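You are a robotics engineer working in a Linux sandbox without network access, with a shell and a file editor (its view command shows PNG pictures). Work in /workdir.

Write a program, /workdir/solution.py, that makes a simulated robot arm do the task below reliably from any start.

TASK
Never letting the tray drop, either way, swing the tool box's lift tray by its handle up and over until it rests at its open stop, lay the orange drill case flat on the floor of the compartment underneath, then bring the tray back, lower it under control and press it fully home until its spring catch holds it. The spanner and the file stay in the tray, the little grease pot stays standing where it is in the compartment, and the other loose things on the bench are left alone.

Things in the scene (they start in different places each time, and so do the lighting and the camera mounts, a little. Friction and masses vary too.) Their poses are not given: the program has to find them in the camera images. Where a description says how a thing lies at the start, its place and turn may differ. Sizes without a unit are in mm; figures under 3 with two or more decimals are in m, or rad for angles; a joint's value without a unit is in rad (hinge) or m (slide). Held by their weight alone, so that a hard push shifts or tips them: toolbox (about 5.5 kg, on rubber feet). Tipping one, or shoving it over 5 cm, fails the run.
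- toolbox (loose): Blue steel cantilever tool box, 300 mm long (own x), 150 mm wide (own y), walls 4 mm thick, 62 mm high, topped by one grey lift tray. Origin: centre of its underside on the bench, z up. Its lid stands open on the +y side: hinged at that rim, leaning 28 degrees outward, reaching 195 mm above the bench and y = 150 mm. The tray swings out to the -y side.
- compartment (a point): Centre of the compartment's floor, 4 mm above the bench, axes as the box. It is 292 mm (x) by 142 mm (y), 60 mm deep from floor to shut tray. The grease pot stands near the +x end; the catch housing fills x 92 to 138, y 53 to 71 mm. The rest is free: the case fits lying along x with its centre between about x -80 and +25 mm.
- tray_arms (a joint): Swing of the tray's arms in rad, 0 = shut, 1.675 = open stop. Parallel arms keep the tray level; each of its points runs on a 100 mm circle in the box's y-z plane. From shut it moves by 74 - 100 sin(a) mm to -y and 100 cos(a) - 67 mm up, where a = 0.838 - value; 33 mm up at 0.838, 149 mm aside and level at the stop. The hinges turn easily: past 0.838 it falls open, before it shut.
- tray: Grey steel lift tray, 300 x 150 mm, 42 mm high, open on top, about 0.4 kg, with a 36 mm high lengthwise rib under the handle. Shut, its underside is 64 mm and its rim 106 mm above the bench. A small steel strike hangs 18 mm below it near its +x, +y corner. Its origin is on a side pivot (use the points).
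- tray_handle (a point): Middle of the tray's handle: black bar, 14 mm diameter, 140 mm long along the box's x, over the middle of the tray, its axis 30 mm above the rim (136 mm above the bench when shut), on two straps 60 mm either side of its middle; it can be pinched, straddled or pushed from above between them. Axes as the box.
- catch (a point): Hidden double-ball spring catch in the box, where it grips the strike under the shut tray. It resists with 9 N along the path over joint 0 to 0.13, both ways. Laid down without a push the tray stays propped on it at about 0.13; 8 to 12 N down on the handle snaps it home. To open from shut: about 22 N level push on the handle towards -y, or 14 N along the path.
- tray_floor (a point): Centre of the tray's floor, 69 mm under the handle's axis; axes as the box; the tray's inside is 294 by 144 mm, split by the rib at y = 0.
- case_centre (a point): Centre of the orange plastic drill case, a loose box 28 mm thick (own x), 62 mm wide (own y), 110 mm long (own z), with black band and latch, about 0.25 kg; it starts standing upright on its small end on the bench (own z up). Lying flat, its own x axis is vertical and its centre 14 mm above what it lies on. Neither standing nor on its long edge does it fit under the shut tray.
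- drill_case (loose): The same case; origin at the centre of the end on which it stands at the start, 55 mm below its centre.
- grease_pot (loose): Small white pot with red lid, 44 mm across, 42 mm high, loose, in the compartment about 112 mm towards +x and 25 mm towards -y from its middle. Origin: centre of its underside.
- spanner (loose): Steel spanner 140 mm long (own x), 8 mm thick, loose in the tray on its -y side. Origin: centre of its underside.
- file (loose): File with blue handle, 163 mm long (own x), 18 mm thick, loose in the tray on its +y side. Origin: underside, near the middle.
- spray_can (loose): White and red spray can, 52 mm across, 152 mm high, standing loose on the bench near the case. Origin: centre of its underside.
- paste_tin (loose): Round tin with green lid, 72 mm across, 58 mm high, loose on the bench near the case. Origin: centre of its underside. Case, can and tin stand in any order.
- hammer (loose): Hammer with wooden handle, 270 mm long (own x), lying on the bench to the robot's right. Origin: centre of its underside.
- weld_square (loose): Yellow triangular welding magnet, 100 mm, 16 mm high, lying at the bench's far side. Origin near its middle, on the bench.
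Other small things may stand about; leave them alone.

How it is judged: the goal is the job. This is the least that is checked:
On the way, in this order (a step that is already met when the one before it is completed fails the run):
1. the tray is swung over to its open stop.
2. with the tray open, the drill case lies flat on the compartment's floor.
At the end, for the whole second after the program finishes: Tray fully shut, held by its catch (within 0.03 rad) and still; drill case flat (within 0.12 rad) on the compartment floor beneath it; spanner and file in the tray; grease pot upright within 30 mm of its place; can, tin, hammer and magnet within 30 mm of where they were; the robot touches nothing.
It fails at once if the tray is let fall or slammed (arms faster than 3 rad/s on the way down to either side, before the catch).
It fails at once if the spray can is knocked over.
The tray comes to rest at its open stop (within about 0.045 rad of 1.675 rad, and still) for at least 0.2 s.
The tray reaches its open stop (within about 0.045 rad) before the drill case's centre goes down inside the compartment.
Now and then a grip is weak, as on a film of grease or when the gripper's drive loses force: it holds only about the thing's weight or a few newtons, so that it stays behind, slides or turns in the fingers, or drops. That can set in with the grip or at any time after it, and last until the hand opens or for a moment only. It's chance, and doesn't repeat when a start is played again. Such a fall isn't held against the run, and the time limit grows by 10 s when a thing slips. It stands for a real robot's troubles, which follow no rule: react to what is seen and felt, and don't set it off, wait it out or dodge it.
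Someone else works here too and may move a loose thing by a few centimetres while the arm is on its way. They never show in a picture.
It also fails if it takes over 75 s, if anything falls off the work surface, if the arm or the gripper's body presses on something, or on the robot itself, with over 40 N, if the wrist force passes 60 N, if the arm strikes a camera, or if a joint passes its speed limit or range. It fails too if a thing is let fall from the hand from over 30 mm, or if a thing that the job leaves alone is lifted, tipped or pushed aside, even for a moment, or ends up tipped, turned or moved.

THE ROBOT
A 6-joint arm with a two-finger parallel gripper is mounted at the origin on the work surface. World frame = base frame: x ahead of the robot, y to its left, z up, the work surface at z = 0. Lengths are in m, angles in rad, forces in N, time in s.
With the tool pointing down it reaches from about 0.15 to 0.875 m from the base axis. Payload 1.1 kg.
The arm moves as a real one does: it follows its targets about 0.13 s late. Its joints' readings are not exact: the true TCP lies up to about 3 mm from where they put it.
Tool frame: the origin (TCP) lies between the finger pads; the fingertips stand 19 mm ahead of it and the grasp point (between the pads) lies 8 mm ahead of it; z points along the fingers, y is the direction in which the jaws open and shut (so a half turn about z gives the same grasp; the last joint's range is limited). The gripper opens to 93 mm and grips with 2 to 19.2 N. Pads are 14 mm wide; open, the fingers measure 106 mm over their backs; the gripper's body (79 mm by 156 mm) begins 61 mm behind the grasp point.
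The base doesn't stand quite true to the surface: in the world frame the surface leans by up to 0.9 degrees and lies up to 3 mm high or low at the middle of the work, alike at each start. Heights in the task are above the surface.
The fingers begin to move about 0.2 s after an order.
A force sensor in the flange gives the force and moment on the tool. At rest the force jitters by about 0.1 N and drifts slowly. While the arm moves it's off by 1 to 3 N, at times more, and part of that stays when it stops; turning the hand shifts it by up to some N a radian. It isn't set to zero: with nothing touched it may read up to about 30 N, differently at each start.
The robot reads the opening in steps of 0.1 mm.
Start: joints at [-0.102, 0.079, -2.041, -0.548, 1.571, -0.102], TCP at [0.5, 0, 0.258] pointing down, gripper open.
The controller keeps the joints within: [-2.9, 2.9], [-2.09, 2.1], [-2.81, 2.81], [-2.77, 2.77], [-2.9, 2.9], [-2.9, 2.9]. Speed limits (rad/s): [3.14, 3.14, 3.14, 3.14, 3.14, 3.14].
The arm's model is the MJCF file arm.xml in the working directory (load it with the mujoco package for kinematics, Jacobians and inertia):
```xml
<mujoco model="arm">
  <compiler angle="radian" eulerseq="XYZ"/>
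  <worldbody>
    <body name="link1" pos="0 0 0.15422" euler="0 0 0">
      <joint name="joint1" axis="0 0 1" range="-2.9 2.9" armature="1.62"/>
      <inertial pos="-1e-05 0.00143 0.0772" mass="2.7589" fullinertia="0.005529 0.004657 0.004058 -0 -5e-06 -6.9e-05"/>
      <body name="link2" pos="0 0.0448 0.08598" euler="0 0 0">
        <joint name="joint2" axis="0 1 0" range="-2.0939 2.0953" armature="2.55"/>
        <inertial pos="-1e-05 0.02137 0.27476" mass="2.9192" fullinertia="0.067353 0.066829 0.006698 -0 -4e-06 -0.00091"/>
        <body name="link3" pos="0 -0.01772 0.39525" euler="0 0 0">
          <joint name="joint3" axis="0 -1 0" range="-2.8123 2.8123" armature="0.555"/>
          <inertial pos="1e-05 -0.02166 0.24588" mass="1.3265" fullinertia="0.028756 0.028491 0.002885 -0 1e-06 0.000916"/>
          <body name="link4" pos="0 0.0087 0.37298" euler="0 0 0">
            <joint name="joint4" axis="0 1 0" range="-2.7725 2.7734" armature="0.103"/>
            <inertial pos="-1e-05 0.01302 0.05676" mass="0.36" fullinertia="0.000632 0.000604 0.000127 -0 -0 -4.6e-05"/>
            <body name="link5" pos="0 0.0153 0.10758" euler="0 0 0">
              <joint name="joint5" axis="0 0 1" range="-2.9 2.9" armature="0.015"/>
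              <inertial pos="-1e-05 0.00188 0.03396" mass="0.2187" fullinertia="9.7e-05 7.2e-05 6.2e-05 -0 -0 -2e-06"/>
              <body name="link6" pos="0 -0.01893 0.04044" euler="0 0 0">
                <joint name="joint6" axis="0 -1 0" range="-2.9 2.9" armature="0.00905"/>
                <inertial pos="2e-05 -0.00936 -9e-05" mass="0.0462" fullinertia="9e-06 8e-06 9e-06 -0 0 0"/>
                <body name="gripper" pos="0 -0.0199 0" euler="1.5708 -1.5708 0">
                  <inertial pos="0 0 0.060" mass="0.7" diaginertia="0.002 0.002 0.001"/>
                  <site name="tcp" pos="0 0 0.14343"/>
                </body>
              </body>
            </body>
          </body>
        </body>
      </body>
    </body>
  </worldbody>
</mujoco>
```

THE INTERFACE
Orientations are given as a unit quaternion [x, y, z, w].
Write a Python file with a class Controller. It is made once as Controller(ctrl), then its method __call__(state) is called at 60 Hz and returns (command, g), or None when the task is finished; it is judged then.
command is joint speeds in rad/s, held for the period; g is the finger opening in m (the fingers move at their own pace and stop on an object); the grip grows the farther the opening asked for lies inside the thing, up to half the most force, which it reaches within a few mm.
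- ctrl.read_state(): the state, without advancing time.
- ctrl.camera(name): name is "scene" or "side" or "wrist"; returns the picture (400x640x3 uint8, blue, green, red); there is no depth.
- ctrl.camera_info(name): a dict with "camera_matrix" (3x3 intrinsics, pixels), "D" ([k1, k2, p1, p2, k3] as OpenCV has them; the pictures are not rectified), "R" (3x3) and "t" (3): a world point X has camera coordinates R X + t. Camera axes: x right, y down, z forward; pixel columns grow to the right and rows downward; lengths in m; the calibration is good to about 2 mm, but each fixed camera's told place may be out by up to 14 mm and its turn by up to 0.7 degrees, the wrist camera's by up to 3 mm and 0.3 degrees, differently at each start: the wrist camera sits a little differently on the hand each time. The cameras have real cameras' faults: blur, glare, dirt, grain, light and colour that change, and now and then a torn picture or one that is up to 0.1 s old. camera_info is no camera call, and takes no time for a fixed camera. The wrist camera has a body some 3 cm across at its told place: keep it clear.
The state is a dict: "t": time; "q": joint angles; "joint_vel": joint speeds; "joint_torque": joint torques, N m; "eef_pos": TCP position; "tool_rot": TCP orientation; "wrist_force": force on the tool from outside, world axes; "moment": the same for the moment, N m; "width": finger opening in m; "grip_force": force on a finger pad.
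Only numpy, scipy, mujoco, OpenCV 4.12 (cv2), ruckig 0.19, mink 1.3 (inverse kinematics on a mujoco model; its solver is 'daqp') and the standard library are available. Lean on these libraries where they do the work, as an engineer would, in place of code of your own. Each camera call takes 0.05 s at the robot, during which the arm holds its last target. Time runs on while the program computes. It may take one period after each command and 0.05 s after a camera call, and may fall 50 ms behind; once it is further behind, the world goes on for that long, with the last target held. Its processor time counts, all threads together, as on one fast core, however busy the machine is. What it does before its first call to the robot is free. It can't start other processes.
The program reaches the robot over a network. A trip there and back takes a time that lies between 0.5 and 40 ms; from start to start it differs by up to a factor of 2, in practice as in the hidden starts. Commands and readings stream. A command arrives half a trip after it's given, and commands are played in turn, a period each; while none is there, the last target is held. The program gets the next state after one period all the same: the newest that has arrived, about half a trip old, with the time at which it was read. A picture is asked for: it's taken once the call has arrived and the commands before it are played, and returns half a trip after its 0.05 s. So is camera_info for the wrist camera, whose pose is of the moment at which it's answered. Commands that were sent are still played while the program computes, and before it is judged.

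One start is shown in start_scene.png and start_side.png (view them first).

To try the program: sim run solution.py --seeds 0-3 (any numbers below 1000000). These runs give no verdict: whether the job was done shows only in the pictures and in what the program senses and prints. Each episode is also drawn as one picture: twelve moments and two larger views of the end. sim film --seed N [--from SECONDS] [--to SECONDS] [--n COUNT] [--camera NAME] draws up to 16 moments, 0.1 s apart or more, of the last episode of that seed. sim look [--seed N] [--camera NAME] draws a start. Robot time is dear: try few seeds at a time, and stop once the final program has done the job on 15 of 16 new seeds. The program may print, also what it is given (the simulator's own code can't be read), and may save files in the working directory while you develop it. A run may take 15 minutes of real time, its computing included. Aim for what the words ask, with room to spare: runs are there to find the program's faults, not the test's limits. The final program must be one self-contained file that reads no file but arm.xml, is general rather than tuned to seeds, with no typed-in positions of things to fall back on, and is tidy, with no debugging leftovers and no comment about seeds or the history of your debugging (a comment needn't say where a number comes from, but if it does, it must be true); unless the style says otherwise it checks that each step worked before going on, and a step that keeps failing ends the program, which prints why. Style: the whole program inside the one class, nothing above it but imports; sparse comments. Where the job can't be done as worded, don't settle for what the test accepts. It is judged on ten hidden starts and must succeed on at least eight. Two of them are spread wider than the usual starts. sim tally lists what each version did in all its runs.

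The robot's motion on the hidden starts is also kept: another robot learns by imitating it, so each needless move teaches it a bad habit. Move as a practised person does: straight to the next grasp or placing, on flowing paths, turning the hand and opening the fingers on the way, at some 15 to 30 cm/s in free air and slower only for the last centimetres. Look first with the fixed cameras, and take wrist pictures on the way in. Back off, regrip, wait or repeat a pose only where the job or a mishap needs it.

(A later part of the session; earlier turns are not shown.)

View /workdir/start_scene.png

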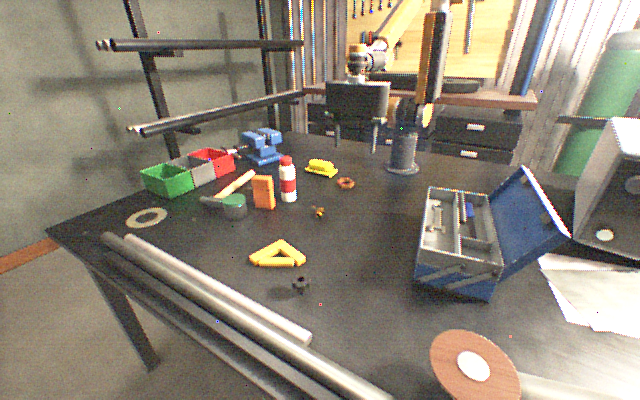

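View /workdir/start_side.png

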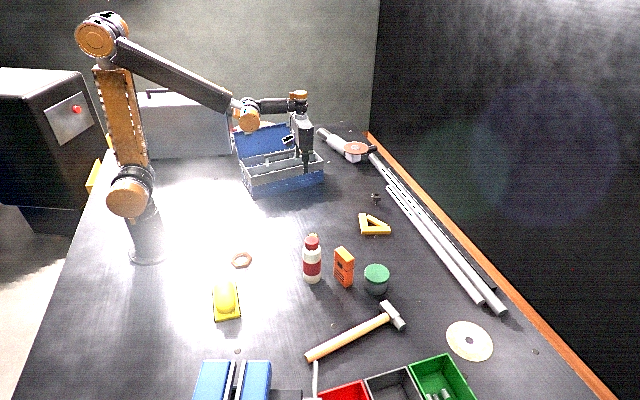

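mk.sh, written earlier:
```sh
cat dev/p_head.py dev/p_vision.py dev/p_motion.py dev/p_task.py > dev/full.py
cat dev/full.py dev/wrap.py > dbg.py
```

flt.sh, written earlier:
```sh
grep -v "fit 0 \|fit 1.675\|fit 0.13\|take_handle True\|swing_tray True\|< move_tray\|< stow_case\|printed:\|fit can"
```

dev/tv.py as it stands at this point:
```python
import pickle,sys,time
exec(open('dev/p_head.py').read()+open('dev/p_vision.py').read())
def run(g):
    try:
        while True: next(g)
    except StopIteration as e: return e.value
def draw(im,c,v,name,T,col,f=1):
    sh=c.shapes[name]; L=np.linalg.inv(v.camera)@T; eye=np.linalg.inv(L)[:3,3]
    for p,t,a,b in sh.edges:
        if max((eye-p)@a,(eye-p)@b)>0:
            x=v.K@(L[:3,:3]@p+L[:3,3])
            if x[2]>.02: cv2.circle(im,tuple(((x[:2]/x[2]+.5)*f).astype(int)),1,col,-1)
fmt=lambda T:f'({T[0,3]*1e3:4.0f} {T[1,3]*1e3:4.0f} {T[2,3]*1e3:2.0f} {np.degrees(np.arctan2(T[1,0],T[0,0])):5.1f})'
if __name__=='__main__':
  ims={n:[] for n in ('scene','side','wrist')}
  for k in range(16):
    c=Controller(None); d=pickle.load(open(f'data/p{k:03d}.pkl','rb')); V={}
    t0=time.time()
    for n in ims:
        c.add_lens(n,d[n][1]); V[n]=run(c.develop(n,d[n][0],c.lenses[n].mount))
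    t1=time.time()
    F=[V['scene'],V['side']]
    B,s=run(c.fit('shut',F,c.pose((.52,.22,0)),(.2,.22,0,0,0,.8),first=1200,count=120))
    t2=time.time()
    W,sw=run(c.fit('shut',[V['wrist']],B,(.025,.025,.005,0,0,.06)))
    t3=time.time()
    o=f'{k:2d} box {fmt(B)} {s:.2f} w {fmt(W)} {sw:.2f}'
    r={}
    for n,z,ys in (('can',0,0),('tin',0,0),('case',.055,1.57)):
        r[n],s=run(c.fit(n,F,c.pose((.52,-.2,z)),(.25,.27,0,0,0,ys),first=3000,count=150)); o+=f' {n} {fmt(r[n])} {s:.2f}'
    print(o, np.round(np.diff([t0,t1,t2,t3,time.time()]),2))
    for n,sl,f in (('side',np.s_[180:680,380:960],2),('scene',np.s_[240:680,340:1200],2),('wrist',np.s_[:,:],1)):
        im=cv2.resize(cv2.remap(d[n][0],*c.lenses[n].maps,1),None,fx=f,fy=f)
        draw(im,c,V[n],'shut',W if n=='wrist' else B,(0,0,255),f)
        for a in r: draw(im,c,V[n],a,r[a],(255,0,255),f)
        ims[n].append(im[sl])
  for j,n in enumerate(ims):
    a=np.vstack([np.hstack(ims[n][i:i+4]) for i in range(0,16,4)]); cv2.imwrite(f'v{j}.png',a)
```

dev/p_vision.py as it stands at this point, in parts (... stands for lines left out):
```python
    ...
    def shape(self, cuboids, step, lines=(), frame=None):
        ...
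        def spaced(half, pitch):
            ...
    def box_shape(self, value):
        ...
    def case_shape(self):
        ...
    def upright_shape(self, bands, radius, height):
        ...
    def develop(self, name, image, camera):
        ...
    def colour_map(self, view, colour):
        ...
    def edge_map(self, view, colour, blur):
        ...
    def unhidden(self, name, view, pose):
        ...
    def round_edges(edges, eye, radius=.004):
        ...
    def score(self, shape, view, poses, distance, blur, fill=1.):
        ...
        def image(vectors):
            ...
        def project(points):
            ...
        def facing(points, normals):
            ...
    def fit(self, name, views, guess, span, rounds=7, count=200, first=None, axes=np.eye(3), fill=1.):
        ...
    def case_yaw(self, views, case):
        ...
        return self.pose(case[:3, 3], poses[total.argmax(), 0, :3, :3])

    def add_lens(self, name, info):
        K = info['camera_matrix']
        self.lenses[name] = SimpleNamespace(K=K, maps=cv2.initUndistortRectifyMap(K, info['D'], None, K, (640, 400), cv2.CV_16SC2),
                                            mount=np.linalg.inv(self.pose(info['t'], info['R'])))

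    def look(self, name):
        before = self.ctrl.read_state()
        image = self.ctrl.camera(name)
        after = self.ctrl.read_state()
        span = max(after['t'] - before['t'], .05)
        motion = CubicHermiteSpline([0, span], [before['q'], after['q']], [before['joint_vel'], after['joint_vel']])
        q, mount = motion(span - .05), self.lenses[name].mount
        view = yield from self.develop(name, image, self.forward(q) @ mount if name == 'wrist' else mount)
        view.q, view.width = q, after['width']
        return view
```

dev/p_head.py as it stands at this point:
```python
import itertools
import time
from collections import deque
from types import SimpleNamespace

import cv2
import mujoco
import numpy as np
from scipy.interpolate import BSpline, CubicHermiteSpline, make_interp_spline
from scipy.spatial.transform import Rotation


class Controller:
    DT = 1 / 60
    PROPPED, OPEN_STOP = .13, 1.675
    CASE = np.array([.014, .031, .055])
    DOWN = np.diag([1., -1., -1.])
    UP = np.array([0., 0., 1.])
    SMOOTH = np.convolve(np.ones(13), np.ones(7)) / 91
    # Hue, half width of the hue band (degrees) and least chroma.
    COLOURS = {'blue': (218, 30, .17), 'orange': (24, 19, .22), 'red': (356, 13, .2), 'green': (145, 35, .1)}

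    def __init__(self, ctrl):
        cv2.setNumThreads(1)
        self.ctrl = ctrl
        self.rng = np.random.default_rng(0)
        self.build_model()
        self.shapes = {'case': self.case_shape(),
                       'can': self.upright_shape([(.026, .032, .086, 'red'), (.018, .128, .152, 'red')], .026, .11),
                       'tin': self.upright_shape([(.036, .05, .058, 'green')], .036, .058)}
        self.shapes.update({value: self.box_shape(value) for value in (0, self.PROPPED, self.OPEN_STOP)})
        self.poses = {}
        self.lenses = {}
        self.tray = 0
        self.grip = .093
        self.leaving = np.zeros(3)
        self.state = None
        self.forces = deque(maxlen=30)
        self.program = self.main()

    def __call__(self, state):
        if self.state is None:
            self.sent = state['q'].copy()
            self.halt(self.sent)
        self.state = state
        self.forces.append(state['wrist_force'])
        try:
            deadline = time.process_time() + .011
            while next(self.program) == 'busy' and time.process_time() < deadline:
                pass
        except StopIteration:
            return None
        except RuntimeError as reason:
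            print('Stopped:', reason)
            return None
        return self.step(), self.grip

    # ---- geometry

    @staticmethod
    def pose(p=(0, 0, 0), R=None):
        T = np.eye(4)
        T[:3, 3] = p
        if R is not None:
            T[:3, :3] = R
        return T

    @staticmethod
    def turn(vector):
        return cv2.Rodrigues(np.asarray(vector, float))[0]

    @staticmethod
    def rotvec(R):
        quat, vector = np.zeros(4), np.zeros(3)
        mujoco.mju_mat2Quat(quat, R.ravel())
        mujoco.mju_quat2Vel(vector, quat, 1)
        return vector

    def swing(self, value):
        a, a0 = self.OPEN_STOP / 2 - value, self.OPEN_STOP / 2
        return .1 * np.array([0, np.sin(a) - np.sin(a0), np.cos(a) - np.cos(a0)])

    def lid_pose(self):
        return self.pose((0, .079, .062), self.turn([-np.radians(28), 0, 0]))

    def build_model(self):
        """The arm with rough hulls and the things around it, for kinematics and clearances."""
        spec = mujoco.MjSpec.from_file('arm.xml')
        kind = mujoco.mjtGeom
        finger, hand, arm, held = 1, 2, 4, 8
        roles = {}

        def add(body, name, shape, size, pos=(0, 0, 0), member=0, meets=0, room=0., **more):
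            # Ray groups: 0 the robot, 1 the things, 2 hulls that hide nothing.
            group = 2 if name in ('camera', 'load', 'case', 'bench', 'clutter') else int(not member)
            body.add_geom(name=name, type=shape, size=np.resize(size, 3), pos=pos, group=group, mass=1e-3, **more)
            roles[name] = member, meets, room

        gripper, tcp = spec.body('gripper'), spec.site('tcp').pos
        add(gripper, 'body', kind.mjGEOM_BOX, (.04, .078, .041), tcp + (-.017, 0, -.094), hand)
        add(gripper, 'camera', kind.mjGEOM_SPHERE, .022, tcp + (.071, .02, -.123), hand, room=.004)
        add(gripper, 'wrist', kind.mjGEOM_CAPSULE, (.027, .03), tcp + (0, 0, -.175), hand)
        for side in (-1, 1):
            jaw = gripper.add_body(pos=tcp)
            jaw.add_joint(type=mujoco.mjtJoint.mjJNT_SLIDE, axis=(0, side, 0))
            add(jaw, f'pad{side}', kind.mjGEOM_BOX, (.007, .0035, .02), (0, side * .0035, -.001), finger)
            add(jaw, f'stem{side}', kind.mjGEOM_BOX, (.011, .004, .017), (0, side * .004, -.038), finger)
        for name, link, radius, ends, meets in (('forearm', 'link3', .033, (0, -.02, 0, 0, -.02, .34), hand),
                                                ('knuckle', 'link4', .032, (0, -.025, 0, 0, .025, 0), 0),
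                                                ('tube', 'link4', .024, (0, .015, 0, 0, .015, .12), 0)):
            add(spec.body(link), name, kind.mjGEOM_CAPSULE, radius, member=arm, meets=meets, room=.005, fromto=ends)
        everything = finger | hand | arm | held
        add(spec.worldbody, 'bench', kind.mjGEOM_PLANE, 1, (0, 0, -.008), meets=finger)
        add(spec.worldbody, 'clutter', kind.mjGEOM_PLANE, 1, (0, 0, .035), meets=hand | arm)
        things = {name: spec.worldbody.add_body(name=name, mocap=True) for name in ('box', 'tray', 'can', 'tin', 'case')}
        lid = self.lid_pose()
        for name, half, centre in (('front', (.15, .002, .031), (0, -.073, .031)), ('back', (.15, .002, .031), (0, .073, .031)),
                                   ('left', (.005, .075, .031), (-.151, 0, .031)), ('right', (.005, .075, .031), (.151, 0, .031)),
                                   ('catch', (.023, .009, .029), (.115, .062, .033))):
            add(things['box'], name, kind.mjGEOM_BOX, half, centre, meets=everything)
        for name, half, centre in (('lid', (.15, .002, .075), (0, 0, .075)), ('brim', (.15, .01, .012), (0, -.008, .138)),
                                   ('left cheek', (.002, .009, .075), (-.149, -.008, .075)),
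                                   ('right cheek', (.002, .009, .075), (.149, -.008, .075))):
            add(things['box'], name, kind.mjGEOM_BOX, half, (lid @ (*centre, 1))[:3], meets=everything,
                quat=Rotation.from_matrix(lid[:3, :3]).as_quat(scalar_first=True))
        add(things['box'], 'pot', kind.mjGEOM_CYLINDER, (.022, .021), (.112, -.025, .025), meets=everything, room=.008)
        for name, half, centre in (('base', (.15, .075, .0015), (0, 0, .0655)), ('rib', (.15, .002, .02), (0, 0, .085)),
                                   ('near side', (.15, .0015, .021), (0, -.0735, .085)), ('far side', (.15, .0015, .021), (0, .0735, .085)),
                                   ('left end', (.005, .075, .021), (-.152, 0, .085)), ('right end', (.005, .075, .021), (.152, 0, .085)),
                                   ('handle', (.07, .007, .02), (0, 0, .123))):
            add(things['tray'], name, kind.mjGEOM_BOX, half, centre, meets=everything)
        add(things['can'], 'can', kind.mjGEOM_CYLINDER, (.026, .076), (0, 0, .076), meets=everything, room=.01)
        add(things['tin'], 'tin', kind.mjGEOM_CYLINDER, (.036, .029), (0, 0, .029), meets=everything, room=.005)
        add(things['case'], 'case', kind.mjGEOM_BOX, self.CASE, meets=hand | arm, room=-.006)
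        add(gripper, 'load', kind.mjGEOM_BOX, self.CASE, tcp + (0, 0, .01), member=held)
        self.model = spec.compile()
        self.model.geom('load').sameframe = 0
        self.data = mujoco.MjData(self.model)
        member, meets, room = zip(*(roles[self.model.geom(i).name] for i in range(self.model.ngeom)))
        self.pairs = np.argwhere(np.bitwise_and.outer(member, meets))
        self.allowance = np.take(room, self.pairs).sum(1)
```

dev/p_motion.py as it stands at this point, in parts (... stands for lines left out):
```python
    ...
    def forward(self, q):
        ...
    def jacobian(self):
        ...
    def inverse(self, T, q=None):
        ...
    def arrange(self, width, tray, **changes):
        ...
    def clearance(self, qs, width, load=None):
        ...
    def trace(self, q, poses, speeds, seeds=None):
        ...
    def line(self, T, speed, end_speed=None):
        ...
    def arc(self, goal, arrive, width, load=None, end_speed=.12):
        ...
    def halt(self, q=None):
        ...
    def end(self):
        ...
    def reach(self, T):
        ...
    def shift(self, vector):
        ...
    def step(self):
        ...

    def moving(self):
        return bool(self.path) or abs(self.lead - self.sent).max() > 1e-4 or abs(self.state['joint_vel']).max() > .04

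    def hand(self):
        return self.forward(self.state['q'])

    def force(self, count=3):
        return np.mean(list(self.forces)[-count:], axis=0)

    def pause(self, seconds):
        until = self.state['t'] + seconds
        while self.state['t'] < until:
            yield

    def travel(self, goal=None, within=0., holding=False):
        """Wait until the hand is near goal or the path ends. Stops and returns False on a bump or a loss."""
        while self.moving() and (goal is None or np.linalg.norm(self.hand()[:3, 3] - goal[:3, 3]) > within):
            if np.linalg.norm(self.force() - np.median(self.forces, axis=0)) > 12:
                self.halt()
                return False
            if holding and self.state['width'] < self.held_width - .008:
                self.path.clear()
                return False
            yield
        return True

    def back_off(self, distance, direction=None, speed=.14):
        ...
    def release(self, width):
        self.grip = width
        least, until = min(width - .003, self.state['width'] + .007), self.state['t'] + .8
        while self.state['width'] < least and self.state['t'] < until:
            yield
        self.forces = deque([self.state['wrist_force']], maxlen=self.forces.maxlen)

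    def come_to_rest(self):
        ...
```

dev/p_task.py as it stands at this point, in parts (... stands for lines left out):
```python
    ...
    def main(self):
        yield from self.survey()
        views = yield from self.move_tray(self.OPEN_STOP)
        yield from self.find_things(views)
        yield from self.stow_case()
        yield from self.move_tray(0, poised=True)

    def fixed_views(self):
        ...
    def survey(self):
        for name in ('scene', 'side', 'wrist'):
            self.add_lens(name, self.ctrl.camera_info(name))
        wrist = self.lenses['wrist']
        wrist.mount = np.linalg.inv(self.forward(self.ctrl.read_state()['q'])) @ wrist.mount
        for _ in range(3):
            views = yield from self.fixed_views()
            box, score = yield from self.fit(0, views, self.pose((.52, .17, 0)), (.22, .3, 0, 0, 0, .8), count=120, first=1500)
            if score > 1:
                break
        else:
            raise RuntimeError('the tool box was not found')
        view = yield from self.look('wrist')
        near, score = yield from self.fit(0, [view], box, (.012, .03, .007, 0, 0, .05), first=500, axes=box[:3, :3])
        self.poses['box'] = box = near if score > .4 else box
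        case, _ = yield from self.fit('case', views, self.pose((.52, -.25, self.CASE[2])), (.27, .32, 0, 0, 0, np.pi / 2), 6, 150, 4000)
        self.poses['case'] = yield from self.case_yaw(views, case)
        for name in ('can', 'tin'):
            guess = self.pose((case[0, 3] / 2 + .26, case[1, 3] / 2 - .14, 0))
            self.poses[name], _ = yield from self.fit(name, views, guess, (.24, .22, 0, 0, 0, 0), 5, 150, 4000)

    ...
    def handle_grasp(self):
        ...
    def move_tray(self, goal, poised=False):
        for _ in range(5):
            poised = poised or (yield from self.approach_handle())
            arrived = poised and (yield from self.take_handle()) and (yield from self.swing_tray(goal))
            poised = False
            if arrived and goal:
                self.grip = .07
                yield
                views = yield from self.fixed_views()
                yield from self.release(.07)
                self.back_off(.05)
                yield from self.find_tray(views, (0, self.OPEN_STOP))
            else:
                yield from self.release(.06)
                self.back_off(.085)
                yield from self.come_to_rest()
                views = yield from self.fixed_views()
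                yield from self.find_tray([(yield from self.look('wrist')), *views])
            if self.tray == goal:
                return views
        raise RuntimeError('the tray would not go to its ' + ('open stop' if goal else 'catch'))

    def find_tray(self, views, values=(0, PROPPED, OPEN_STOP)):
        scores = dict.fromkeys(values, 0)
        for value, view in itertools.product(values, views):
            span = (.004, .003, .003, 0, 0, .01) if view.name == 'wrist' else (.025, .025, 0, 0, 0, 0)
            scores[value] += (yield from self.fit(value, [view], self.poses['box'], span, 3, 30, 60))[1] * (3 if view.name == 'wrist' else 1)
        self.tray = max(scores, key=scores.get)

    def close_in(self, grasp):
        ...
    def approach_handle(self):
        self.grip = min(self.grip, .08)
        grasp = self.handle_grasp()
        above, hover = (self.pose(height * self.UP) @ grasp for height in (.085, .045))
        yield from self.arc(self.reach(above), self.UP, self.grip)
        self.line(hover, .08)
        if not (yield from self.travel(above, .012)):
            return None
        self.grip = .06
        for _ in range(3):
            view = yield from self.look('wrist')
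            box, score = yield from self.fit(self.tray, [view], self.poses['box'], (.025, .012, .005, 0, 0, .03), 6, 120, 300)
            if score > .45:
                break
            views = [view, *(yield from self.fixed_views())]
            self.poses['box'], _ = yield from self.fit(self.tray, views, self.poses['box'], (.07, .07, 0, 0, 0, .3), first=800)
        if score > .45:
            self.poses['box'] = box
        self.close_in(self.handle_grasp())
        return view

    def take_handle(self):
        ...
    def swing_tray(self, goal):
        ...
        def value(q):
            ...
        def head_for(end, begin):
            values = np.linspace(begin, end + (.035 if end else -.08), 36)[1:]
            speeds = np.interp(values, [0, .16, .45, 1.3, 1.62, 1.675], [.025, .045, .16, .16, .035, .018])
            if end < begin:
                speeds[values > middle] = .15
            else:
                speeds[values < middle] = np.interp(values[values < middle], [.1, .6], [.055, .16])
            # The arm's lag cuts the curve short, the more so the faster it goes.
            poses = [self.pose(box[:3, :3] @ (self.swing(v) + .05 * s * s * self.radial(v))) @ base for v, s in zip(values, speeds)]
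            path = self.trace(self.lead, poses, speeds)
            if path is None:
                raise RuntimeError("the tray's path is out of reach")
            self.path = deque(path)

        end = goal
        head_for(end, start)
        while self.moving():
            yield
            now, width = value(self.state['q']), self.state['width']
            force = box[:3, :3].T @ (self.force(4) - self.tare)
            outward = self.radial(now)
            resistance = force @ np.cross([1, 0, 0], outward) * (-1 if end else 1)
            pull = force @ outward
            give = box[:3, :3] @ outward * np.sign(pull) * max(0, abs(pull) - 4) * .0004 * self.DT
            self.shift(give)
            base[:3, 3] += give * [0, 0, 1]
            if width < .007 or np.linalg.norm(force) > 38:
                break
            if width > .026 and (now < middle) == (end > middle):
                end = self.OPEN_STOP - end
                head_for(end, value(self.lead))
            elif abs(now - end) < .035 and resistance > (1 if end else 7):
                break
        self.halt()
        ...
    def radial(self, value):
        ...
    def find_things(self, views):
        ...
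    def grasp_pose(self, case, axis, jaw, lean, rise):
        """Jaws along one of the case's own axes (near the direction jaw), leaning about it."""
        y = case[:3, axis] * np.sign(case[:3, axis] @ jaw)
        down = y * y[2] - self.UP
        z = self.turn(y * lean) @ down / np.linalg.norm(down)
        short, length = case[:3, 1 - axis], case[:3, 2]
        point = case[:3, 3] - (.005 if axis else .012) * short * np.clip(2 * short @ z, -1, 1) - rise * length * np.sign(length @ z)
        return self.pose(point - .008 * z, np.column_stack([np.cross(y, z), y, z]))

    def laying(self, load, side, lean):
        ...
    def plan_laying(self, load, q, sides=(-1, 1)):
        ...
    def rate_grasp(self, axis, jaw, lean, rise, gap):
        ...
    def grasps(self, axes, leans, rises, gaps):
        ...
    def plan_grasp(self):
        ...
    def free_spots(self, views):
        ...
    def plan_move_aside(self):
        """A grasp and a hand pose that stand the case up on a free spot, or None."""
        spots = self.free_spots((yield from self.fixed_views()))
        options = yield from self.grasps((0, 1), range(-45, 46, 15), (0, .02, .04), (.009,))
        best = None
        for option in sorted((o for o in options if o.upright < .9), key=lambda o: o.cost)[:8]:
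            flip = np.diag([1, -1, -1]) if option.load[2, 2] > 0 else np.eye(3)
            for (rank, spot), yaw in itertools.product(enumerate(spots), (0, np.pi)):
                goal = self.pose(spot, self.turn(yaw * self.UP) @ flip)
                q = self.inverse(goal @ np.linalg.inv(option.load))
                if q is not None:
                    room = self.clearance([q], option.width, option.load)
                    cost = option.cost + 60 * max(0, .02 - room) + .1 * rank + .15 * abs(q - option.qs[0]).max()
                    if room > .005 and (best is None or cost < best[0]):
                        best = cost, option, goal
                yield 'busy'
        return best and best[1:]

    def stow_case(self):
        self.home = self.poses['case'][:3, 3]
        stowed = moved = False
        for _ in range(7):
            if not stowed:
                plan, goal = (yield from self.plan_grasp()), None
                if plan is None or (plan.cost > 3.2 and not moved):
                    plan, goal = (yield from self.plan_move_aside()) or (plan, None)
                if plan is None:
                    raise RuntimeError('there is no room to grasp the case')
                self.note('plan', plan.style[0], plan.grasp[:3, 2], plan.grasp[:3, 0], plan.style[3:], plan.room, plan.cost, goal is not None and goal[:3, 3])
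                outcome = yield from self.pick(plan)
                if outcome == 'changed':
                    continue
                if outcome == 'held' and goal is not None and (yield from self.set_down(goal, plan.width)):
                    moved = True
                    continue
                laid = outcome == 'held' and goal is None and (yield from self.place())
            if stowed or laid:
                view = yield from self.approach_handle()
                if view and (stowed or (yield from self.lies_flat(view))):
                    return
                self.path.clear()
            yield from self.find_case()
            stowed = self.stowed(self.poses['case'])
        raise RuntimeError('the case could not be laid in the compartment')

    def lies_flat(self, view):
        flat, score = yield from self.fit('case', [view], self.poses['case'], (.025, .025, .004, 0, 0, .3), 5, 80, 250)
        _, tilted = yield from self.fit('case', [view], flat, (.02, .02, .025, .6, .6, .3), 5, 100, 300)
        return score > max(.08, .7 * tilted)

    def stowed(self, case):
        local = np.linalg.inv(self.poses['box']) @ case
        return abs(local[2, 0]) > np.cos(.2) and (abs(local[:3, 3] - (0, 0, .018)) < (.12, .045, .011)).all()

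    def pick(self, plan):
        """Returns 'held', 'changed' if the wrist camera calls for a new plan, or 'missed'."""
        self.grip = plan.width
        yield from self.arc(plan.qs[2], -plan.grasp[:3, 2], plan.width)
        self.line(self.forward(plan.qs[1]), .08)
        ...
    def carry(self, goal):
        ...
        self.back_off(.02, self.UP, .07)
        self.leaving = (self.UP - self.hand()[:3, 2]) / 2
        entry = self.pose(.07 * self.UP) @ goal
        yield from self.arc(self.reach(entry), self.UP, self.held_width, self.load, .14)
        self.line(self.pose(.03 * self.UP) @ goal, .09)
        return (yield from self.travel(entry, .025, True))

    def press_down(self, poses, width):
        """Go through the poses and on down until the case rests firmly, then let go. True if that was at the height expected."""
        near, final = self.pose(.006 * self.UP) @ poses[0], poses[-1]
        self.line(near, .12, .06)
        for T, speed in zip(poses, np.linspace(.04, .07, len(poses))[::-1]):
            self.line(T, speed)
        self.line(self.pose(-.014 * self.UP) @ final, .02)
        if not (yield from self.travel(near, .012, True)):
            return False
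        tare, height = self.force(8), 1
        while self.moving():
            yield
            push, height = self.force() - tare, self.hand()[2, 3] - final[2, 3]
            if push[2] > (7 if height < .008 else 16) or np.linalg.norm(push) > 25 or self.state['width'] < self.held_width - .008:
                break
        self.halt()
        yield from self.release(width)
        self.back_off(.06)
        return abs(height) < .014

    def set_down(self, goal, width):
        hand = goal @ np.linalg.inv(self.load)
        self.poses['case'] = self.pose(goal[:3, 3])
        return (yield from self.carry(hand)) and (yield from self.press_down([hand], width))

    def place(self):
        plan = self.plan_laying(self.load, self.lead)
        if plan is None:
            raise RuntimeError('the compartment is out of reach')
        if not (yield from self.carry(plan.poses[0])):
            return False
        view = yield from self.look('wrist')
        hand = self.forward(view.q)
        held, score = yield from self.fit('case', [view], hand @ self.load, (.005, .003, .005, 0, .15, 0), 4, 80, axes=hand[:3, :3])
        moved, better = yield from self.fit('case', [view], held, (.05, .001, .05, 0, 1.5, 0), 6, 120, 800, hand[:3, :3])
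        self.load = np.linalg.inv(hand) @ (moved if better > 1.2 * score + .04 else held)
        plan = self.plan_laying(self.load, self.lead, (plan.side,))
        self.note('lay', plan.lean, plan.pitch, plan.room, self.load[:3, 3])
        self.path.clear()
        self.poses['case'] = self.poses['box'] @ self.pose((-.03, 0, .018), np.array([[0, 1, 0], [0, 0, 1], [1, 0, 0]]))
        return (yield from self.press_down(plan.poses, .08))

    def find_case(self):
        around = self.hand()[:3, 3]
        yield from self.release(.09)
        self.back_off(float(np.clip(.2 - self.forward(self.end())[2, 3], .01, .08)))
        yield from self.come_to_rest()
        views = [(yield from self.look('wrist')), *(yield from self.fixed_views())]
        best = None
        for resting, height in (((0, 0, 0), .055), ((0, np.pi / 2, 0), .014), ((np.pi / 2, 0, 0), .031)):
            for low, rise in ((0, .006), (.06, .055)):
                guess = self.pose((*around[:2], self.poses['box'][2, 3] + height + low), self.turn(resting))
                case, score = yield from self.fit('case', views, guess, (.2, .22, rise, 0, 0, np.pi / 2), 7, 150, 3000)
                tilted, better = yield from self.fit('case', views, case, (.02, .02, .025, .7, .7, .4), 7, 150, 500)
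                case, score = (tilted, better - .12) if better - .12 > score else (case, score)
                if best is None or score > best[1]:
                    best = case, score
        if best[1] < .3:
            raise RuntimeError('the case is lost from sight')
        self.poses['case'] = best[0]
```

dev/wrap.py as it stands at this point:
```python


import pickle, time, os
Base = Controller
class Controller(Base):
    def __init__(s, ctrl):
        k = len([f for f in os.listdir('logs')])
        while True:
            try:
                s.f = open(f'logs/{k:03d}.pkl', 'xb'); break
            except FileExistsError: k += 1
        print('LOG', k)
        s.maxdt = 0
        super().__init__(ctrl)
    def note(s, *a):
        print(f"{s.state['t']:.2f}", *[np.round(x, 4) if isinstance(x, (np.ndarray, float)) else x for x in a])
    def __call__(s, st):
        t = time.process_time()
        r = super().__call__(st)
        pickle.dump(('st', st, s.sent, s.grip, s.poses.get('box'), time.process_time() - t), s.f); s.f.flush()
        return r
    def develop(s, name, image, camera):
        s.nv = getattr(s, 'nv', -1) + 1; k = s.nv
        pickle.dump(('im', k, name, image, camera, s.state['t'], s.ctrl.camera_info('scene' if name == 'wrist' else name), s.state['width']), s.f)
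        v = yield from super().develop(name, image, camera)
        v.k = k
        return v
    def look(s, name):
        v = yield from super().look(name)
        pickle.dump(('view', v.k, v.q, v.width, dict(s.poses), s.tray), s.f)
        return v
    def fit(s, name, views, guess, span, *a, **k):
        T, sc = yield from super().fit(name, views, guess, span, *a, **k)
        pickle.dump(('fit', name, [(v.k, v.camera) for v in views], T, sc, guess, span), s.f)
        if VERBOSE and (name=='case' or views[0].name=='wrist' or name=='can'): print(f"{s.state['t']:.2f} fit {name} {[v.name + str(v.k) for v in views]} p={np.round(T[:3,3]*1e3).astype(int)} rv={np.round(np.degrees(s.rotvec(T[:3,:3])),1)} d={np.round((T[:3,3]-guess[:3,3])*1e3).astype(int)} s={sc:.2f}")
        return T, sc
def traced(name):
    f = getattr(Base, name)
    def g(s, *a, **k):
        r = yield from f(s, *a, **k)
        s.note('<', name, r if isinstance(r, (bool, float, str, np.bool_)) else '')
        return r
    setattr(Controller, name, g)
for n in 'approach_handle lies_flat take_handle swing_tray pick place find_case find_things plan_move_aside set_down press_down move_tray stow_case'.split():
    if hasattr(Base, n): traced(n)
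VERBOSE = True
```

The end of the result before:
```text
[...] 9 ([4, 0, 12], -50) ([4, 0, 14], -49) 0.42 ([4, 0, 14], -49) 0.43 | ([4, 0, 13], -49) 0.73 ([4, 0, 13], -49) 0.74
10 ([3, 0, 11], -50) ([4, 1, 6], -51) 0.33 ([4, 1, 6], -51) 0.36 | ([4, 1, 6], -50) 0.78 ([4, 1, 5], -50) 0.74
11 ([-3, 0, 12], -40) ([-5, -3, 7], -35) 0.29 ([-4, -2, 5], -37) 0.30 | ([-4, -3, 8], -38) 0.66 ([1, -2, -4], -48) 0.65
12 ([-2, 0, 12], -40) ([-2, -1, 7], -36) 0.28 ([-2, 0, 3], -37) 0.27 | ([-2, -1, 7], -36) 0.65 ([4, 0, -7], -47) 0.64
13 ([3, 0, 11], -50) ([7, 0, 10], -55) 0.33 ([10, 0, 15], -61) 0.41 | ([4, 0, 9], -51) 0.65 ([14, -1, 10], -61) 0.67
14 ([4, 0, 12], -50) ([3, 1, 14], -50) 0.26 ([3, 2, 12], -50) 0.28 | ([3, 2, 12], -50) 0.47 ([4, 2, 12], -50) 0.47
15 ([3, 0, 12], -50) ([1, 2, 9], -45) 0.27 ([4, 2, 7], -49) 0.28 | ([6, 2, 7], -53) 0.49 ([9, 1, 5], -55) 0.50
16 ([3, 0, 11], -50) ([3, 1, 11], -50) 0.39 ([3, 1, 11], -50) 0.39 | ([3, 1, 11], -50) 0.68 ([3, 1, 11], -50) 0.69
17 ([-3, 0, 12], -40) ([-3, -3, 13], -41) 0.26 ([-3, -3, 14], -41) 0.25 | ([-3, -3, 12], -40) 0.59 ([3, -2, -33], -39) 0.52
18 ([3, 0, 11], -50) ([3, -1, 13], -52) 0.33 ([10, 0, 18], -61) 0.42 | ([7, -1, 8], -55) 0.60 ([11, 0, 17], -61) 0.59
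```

```bash
cd /workdir; python - <<'E'
v=open('dev/p_vision.py').read()
v=v.replace('''    def look(self, name):
        before = self.ctrl.read_state()
        image = self.ctrl.camera(name)
        after = self.ctrl.read_state()
''','''    @staticmethod
    def torn(image):
        slope = cv2.Sobel(cv2.blur(image[..., 1].astype(np.float32), (3, 1)), -1, 1, 0, ksize=1)
        upper, lower = slope[:-3] + slope[1:-2], slope[2:-1] + slope[3:]
        mismatch = abs(upper - lower).mean(1, keepdims=True) + .01
        row = np.argmax(mismatch / cv2.blur(mismatch, (1, 15)))
        shifted = min(abs(np.roll(upper[row], by) - lower[row]).mean() for by in range(-40, 41) if abs(by) > 1)
        return shifted < .65 * mismatch[row, 0]

    def look(self, name):
        for _ in range(3):
            before = self.ctrl.read_state()
            image = self.ctrl.camera(name)
            after = self.ctrl.read_state()
            if not self.torn(image):
                break
            yield
''')
open('dev/p_vision.py','w').write(v)

m=open('dev/p_motion.py').read()
m=m.replace("        self.forces = deque([self.state['wrist_force']], maxlen=self.forces.maxlen)\n","        self.unloading_until = self.state['t'] + .7\n")
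m=m.replace("            if np.linalg.norm(self.force() - np.median(self.forces, axis=0)) > 12:","            jolt = np.linalg.norm(self.force() - np.median(self.forces, axis=0))\n            if jolt > 12 and self.state['t'] > self.unloading_until:")
m=m.replace("if holding and self.state['width'] < self.held_width - .008:","if loaded and not self.holding():").replace("within=0., holding=False","within=0., loaded=False").replace("def travel(self, goal=None, within=0., loaded","def travel(self, goal, within, loaded").replace("(goal is None or np.linalg.norm(self.hand()[:3, 3] - goal[:3, 3]) > within)","np.linalg.norm(self.hand()[:3, 3] - goal[:3, 3]) > within")
m=m.replace("""    def force(self""","""    def holding(self):
        return self.grip < self.held_width and self.state['width'] > self.held_width - .01

    def force(self""")
open('dev/p_motion.py','w').write(m)
h=open('dev/p_head.py').read()
h=h.replace("        self.state = None\n","        self.unloading_until = 0\n        self.state = None\n")
open('dev/p_head.py','w').write(h)

t=open('dev/p_task.py').read()
t=t.replace("        self.grip = min(self.grip, .08)\n","")
t=t.replace("""        yield from self.survey()
""","""        yield from self.survey()
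        self.grip = .06
""")
t=t.replace("(.005 if axis else .012)","(.007 if axis else .012)")
# tray
t=t.replace("""                views = yield from self.fixed_views()
                yield from self.find_tray([(yield from self.look('wrist')), *views])
""","""                views = yield from self.fixed_views()
                close = yield from self.look('wrist')
                if not arrived:
                    yield from self.find_box([close, *views], (0, self.OPEN_STOP))
                yield from self.find_tray([close, *views], (0, self.PROPPED, self.OPEN_STOP))
""")
t=t.replace("""    def find_tray(self, views, values=(0, PROPPED, OPEN_STOP)):""","""    def find_box(self, views, values):
        fits = []
        for value in values:
            fits.append((yield from self.fit(value, views, self.poses['box'], (.06, .06, 0, 0, 0, .25), count=120, first=600)))
        box = max(fits, key=lambda fit: fit[1])[0]
        if np.linalg.norm((box - self.poses['box'])[:3, 3]) > .015:
            self.poses['box'] = box

    def find_tray(self, views, values):""")
t=t.replace("""            views = [view, *(yield from self.fixed_views())]
            self.poses['box'], _ = yield from self.fit(self.tray, views, self.poses['box'], (.07, .07, 0, 0, 0, .3), first=800)
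        if score > .45:
            self.poses['box'] = box
""","""            yield from self.find_box([view, *(yield from self.fixed_views())], (self.tray,))
""").replace("""            if score > .45:
                break
""","""            if score > .4:
                self.poses['box'] = box
                break
""").replace("        for _ in range(3):\n            view = yield from self.look('wrist')\n            box, score","        for _ in range(2):\n            view = yield from self.look('wrist')\n            box, score")
t=t.replace("""            if width < .007 or np.linalg.norm(force) > 38:
                break
            if width > .026 and (now < middle) == (end > middle):
                end = self.OPEN_STOP - end
                head_for(end, value(self.lead))
            elif abs(now - end) < .035 and resistance > (1 if end else 7):
                break
""","""            if width < .007 or np.linalg.norm(force) > 48 or (abs(now - end) < .035 and resistance > (1 if end else 7)):
                break
            prised_open = width > .026 and (now < middle) == (end > middle)
            if end == goal and (prised_open or resistance > 26):
                end = 0 if goal else self.OPEN_STOP
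                self.halt()
                head_for(end, now)
""")
# case
a=t.index("        for option in sorted((o for o in options if o.upright"); b=t.index("        return best and best[1:]")
t=t[:a]+'''        on_bench = self.poses['case'][2, 3] < .04 and not self.inside(self.poses['case'])
        # Held across its thickness with the hand too steep to stand it up, it can still be stood on its long edge.
        options = [o for o in options if o.upright < .9 or (o.style[0] == 0 and not on_bench)]
        for option in sorted(options, key=lambda o: o.cost + (o.upright >= .9))[:8]:
            up = 2 if option.upright < .9 else 1
            rest = self.turn([(2 - up) * np.pi / 2 + np.pi * (option.load[2, up] > 0), 0, 0])
            for (rank, spot), yaw in itertools.product(enumerate(spots), (0, np.pi)):
                goal = self.pose((*spot[:2], self.CASE[up]), self.turn((yaw + (2 - up) * np.pi / 2) * self.UP) @ rest)
                q = self.inverse(goal @ np.linalg.inv(option.load))
                if q is not None:
                    room = self.clearance([q], option.width, option.load)
                    cost = option.cost + 2 - up + 60 * max(0, .02 - room) + .1 * rank + .15 * abs(q - option.qs[0]).max()
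                    if room > .005 and (best is None or cost < best[0]):
                        best = cost, option, goal
                yield 'busy'
'''+t[b:]
t=t.replace("""    def stowed(self, case):
        local = np.linalg.inv(self.poses['box']) @ case
        return abs(local[2, 0]) > np.cos(.2) and (abs(local[:3, 3] - (0, 0, .018)) < (.12, .045, .011)).all()
""","""    def inside(self, case):
        return (abs((np.linalg.inv(self.poses['box']) @ case)[:2, 3]) < (.13, .06)).all()

    def stowed(self, case):
        return self.inside(case) and abs(case[2, 0]) > np.cos(.2) and case[2, 3] - self.poses['box'][2, 3] < .03
""")
a=t.index("    def press_down"); 
t=t[:a]+'''    def press_down(self, poses, width):
        """Go through the poses and on down until the case rests firmly at the height expected, then let go."""
        near, final = self.pose(.006 * self.UP) @ poses[0], poses[-1]
        self.path.clear()
        self.line(near, .12, .06)
        for T, speed in zip(poses, np.linspace(.04, .07, len(poses))[::-1]):
            self.line(T, speed)
        self.line(self.pose(-.014 * self.UP) @ final, .02)
        if not (yield from self.travel(near, .012, True)):
            return False
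        tare, height = self.force(8), 1
        while self.moving() and self.holding():
            yield
            push, height = self.force() - tare, self.hand()[2, 3] - final[2, 3]
            if push[2] > (6 if height < .008 else 16) or np.linalg.norm(push) > 25:
                break
        self.halt()
        if height > .014 or not self.holding():
            return False
        yield from self.release(width)
        self.back_off(.06)
        return True

    def check_load(self):
        """See whether the case has slid or turned in the fingers."""
        view = yield from self.look('wrist')
        hand = self.forward(view.q)
        held, score = yield from self.fit('case', [view], hand @ self.load, (.005, .003, .005, 0, .1, 0), 4, 80, None, hand[:3, :3], 4)
        moved, better = yield from self.fit('case', [view], held, (.05, .001, .05, 0, 1.5, 0), 6, 120, 900, hand[:3, :3], 4)
        if better > score + .1:
            self.load = np.linalg.inv(hand) @ moved

    def put_down(self, goal, width):
        """Stand the held case at goal or, without one, lay it in the compartment. False if it is lost on the way."""
        for _ in range(3):
            plan = goal is None and self.plan_laying(self.load, self.lead)
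            if plan is None or (plan and plan.room < -.004):
                raise RuntimeError('the case cannot be laid down as it is held')
            if (yield from self.carry(plan.poses[0] if plan else goal @ np.linalg.inv(self.load))):
                before = self.load
                yield from self.check_load()
                if not plan or self.load is before:
                    if (yield from self.press_down(plan.poses if plan else [goal @ np.linalg.inv(self.load)], width)):
                        across = self.pose((-.03, 0, .018), np.array([[0, 1, 0], [0, 0, 1], [1, 0, 0]]))
                        self.poses['case'] = self.poses['box'] @ across if plan else goal
                        return True
            self.path.clear()
            if not self.holding():
                return False
            self.back_off(.03, self.UP)
            yield from self.come_to_rest()
            yield from self.check_load()
        raise RuntimeError('the case could not be put down')

    def find_case(self):
        around = self.hand()[:2, 3]
        yield from self.release(.09)
        self.back_off(np.clip(.2 - self.forward(self.end())[2, 3], .005, .08))
        yield from self.come_to_rest()
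        for reach in (.17, .32):
            views = [(yield from self.look('wrist')), *(yield from self.fixed_views())]
            found = []
            for resting, height in (((0, 0, 0), .055), ((0, np.pi / 2, 0), .014), ((np.pi / 2, 0, 0), .031)):
                for above, rise in ((0, .007), (.065, .055)):
                    guess = self.pose((*around, height + above), self.turn(resting))
                    case, score = yield from self.fit('case', views, guess, (reach, reach, rise, 0, 0, np.pi / 2), 7, 120, int(15000 * reach))
                    if not above:
                        found.append((score + .08, case))
                    case, score = yield from self.fit('case', views, case, (.02, .02, .025, .7, .7, .4), 7, 120, 400)
                    found.append((score, case))
            score, case = max(found, key=lambda fit: fit[0])
            if score > .35:
                self.poses['case'] = case
                return
        raise RuntimeError('the case is lost from sight')
'''
t=t.replace("""                if outcome == 'held' and goal is not None and (yield from self.set_down(goal, plan.width)):
                    moved = True
                    continue
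                laid = outcome == 'held' and goal is None and (yield from self.place())
""","""                laid = outcome == 'held' and (yield from self.put_down(goal, min(plan.width, .08)))
                if laid and goal is not None:
                    moved = True
                    continue
""")
open('dev/p_task.py','w').write(t)
w=open('dev/wrap.py').read()
w=w.replace("pick place find_case","pick put_down find_case")
w=w.replace("""        r = super().__call__(st)
""","""        r = super().__call__(st)
        if r is not None and FAULT:
            r = (r[0], FAULT(s, st, r[1]))
""").replace("VERBOSE = True","VERBOSE = True\nFAULT = None")
w=w.replace("and name!='tin'","and name!='tin' and not (name=='case' and len(views)==3 and sc<.3)")
open('dev/wrap.py','w').write(w)
E
sh dev/mk.sh
cat > dev/fault_case.py <<'E'

def FAULT(s, st, g):
    if not hasattr(s, 'delay'):
        s.delay = DELAYS[int(abs(st['wrist_force'][0]) * 0 + int(s.f.name[-7:-4])) % len(DELAYS)]; s.t0 = None; s.done = False
        print('fault delay', s.delay)
    if s.t0 is None and st['grip_force'] > 5 and .055 < st['width'] < .07: s.t0 = st['t']
    if s.t0 is not None and not s.done and st['t'] > s.t0 + s.delay:
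        if st['t'] > s.t0 + s.delay + .55: s.done = True
        return .066
    return g
DELAYS = [0., .7, 1.5, 2.4]
E
cat dbg.py dev/fault_case.py > dbg_f.py; sim run dbg_f.py --seeds 17-20 > out.txt; sh dev/flt.sh < out.txt
```

```text
seed 17: ran (27.96 s)
  peaks (forces smoothed over 0.04 s; joint_speed as a share of its limit): {'wrist_N': 19.17, 'joint_speed': 0.59}
    LOG 20
    fault delay 0.0
    5.83 fit case ['scene4', 'side5'] p=[ 535 -288   55] rv=[  0.    0.  -40.6] d=[5 4 0] s=0.51
    5.91 plan 1 [ 0.383  -0.3214 -0.866 ] [ 0.6634 -0.5567  0.5   ] (0, 0.013) 0.0159 1.5878 False
    7.57 fit case ['wrist6'] p=[ 536 -292   53] rv=[  0.    0.  -41.5] d=[ 0 -4 -2] s=0.37
    8.82 < pick held
    9.70 < put_down False
    10.88 fit case ['wrist7', 'scene8', 'side9'] p=[ 534 -291   58] rv=[  0.    0.  -42.8] d=[ 14 -31   3] s=0.78
    10.93 fit case ['wrist7', 'scene8', 'side9'] p=[ 535 -291   58] rv=[  0.2  -0.8 -42.3] d=[0 0 1] s=0.80
    11.12 fit case ['wrist7', 'scene8', 'side9'] p=[ 533 -291   65] rv=[  0.    0.  -40.2] d=[ 13 -30 -55] s=0.63
    11.18 fit case ['wrist7', 'scene8', 'side9'] p=[ 536 -288   61] rv=[  3.6  -2.6 -41.1] d=[ 3  2 -4] s=0.77
    11.43 fit case ['wrist7', 'scene8', 'side9'] p=[ 710 -123   29] rv=[-36.5 124.8  28.8] d=[20 -5 22] s=0.30
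    11.78 fit case ['wrist7', 'scene8', 'side9'] p=[ 546 -280   38] rv=[ 85.5 -33.2 -33.2] d=[ 26 -19   7] s=0.44
    11.85 fit case ['wrist7', 'scene8', 'side9'] p=[ 535 -286   62] rv=[135.8 -60.1 -18.5] d=[-11  -6  24] s=0.54
    12.03 fit case ['wrist7', 'scene8', 'side9'] p=[ 549 -274   84] rv=[ 85.3 -33.8 -33.8] d=[ 29 -14 -12] s=0.52
    12.08 fit case ['wrist7', 'scene8', 'side9'] p=[ 550 -275   81] rv=[ 84.  -33.5 -32.5] d=[ 0 -1 -3] s=0.53
    12.08 < find_case 
    12.13 plan 1 [ 0.3669 -0.3397 -0.866 ] [ 0.6355 -0.5883  0.5   ] (0, 0.013) 0.0159 1.5075 False
    13.20 fit case ['wrist10'] p=[ 537 -291   52] rv=[  0.    0.  -43.3] d=[ 3  0 -6] s=0.37
    14.45 < pick held
    17.26 fit case ['wrist11'] p=[526 152 151] rv=[ 41.6  38.  -87.6] d=[0 3 6] s=0.73
    17.29 fit case ['wrist11'] p=[525 133 151] rv=[ 25.9  23.4 -91.9] d=[ -1 -19   0] s=0.74
    19.54 < put_down True
    21.73 fit case ['wrist12'] p=[527 133  14] rv=[-73.3 -66.6 -73.3] d=[ 3 -5 -4] s=0.34
    21.75 fit case ['wrist12'] p=[526 133  13] rv=[-69.9 -72.7 -76.7] d=[-1  1 -1] s=0.36
    21.75 < lies_flat True
seed 18: ran (29.15 s)
  peaks (forces smoothed over 0.04 s; joint_speed as a share of its limit): {'wrist_N': 17.55, 'joint_speed': 0.61}; upsets: ['drill_case was moved 35 mm at 7.6 s']
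    LOG 19
    fault delay 2.4
    6.14 fit case ['scene4', 'side5'] p=[ 582 -282   55] rv=[0.  0.  0.3] d=[-15  -2   0] s=0.37
    6.28 plan 1 [-0.766   0.     -0.6428] [ 0.6428  0.     -0.766 ] (0, 0.013) 0.0063 1.6447 False
    8.57 fit case ['wrist6'] p=[ 585 -258   51] rv=[ 0.   0.  -2.1] d=[ 2 24 -4] s=0.32
    10.36 < pick held
    13.18 < put_down False
    14.61 fit case ['wrist7', 'scene8', 'side9'] p=[461 125  83] rv=[12.9 24.1  4.9] d=[ 5 16 21] s=0.48
    14.84 fit case ['wrist7', 'scene8', 'side9'] p=[470 155  87] rv=[16.1  9.3  5.3] d=[-4 -3 -7] s=0.36
    15.24 fit case ['wrist7', 'scene8', 'side9'] p=[465 133 113] rv=[ 69.3  69.3 -69.3] d=[ 14 -56  34] s=0.70
    15.31 fit case ['wrist7', 'scene8', 'side9'] p=[465 136 115] rv=[ 81.9  73.4 -53.5] d=[0 3 2] s=0.87
    15.71 fit case ['wrist7', 'scene8', 'side9'] p=[474 133 117] rv=[90.  -3.4 -3.4] d=[ 23 -56  21] s=0.44
    15.79 fit case ['wrist7', 'scene8', 'side9'] p=[466 135 113] rv=[100.3  33.5 -22.2] d=[-7  2 -3] s=0.61
    15.79 < find_case 
    15.84 plan 1 [ 0.1634  0.0031 -0.9865] [ 0.019  -0.9998  0.    ] (0, 0.013) 0.0124 0.5739 False
    16.84 fit case ['wrist10'] p=[466 138 112] rv=[ 82.5  76.2 -55.8] d=[ 1  2 -3] s=0.44
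    18.06 < pick held
    19.13 fit case ['wrist11'] p=[443 217 117] rv=[ 82.4  65.3 -76. ] d=[-2 -2  4] s=0.54
    19.17 fit case ['wrist11'] p=[443 217 118] rv=[ 82.6  65.4 -75.9] d=[0 0 1] s=0.52
    20.85 < put_down True
    22.87 fit case ['wrist12'] p=[440 228  15] rv=[-80.5 -61.3 -80.5] d=[ 0 -3 -3] s=0.46
    22.88 fit case ['wrist12'] p=[440 228  15] rv=[-80.5 -61.3 -80.5] d=[0 0 0] s=0.47
    22.88 < lies_flat True
seed 19: ran (7.86 s)
  peaks (forces smoothed over 0.04 s; joint_speed as a share of its limit): {'wrist_N': 17.18, 'joint_speed': 0.3}
    LOG 21
    fault delay 0.7
    6.28 fit case ['scene4', 'side5'] p=[ 346 -258   55] rv=[0.  0.  5.5] d=[ 1 -3  0] s=0.69
    6.47 plan 1 [ 0.7631  0.0668 -0.6428] [-0.6403 -0.056  -0.766 ] (0, 0.013) 0.0238 1.2525 False
    Stopped: there is no clear path
seed 20: ran (38.08 s)
  peaks (forces smoothed over 0.04 s; joint_speed as a share of its limit): {'wrist_N': 18.15, 'joint_speed': 0.61}; upsets: ['drill_case was moved 26 mm at 7.3 s']
    LOG 22
    fault delay 1.5
    5.97 fit case ['scene4', 'side5'] p=[ 518 -438   55] rv=[  0.    0.  -44.5] d=[ 8 16  0] s=0.50
    6.06 plan 1 [ 0.4545 -0.4545 -0.766 ] [ 0.5417 -0.5417  0.6428] (0, 0.013) 0.0195 1.317 False
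    8.24 fit case ['wrist6'] p=[ 489 -438   52] rv=[  0.    0.  -47.5] d=[-29   0  -3] s=0.44
    9.53 < pick held
    11.91 < put_down False
    13.62 fit case ['wrist7', 'scene8', 'side9'] p=[ 478 -169   15] rv=[-70.   81.4  60.6] d=[0 0 0] s=0.33
    13.86 fit case ['wrist7', 'scene8', 'side9'] p=[ 499 -168   39] rv=[-11.9  87.2 -24.9] d=[  0  -4 -10] s=0.37
    14.04 fit case ['wrist7', 'scene8', 'side9'] p=[ 499 -169   30] rv=[ 69.3 -69.3 -69.3] d=[  22 -170   -1] s=0.51
    14.11 fit case ['wrist7', 'scene8', 'side9'] p=[ 497 -176   34] rv=[ 66.7 -73.9 -68.9] d=[-2 -7  3] s=0.62
    14.28 fit case ['wrist7', 'scene8', 'side9'] p=[ 501 -168   41] rv=[72.5 64.  64. ] d=[  24 -169  -55] s=0.38
    14.34 fit case ['wrist7', 'scene8', 'side9'] p=[ 497 -176   34] rv=[70.6 62.6 68.7] d=[-4 -8 -7] s=0.57
    14.34 < find_case 
    14.67 < plan_move_aside 
    14.67 plan 0 [ 0.7041 -0.0731 -0.7063] [ 0.7079 -0.0066  0.7063] (0, 0.009) 0.0086 0.6286 [ 0.598  -0.4181  0.055 ]
    16.53 fit case ['wrist12'] p=[ 490 -182   33] rv=[ 66.  -74.9 -69.9] d=[-7 -6  0] s=0.28
    17.68 < pick held
    19.88 fit case ['wrist13'] p=[ 591 -403  140] rv=[   2.4  -10.  -178.6] d=[ 1 -2  6] s=0.32
    19.92 fit case ['wrist13'] p=[ 590 -443  166] rv=[   2.4   -4.2 -178.7] d=[ -1 -40  26] s=0.36
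    21.10 < put_down True
    21.22 plan 1 [ 0.6428 -0.     -0.766 ] [-0.766   0.     -0.6428] (0, 0.013) 0.0204 1.3987 False
    23.07 fit case ['wrist14'] p=[ 603 -417   56] rv=[  -0.    -0.  -174.2] d=[5 1 1] s=0.54
    24.28 < pick held
    27.53 fit case ['wrist15'] p=[480 141 147] rv=[-38.9 -39.8 -82.9] d=[0 2 4] s=0.59
    27.57 fit case ['wrist15'] p=[481 141 185] rv=[-75.1 -76.5 -64.4] d=[ 1  0 38] s=0.41
    29.80 < put_down True
    31.78 fit case ['wrist16'] p=[479 159  13] rv=[-68.8 -69.6 -68.8] d=[ 1  4 -4] s=0.52
    31.80 fit case ['wrist16'] p=[479 159  13] rv=[-68.8 -69.6 -68.8] d=[0 0 0] s=0.53
    31.80 < lies_flat True
seed 17 drawn, picture: /workdir/pics/film_41_17.png
seed 18 drawn, picture: /workdir/pics/film_41_18.png
seed 19 drawn, picture: /workdir/pics/film_41_19.png
seed 20 drawn, picture: /workdir/pics/film_41_20.png
4 run
```

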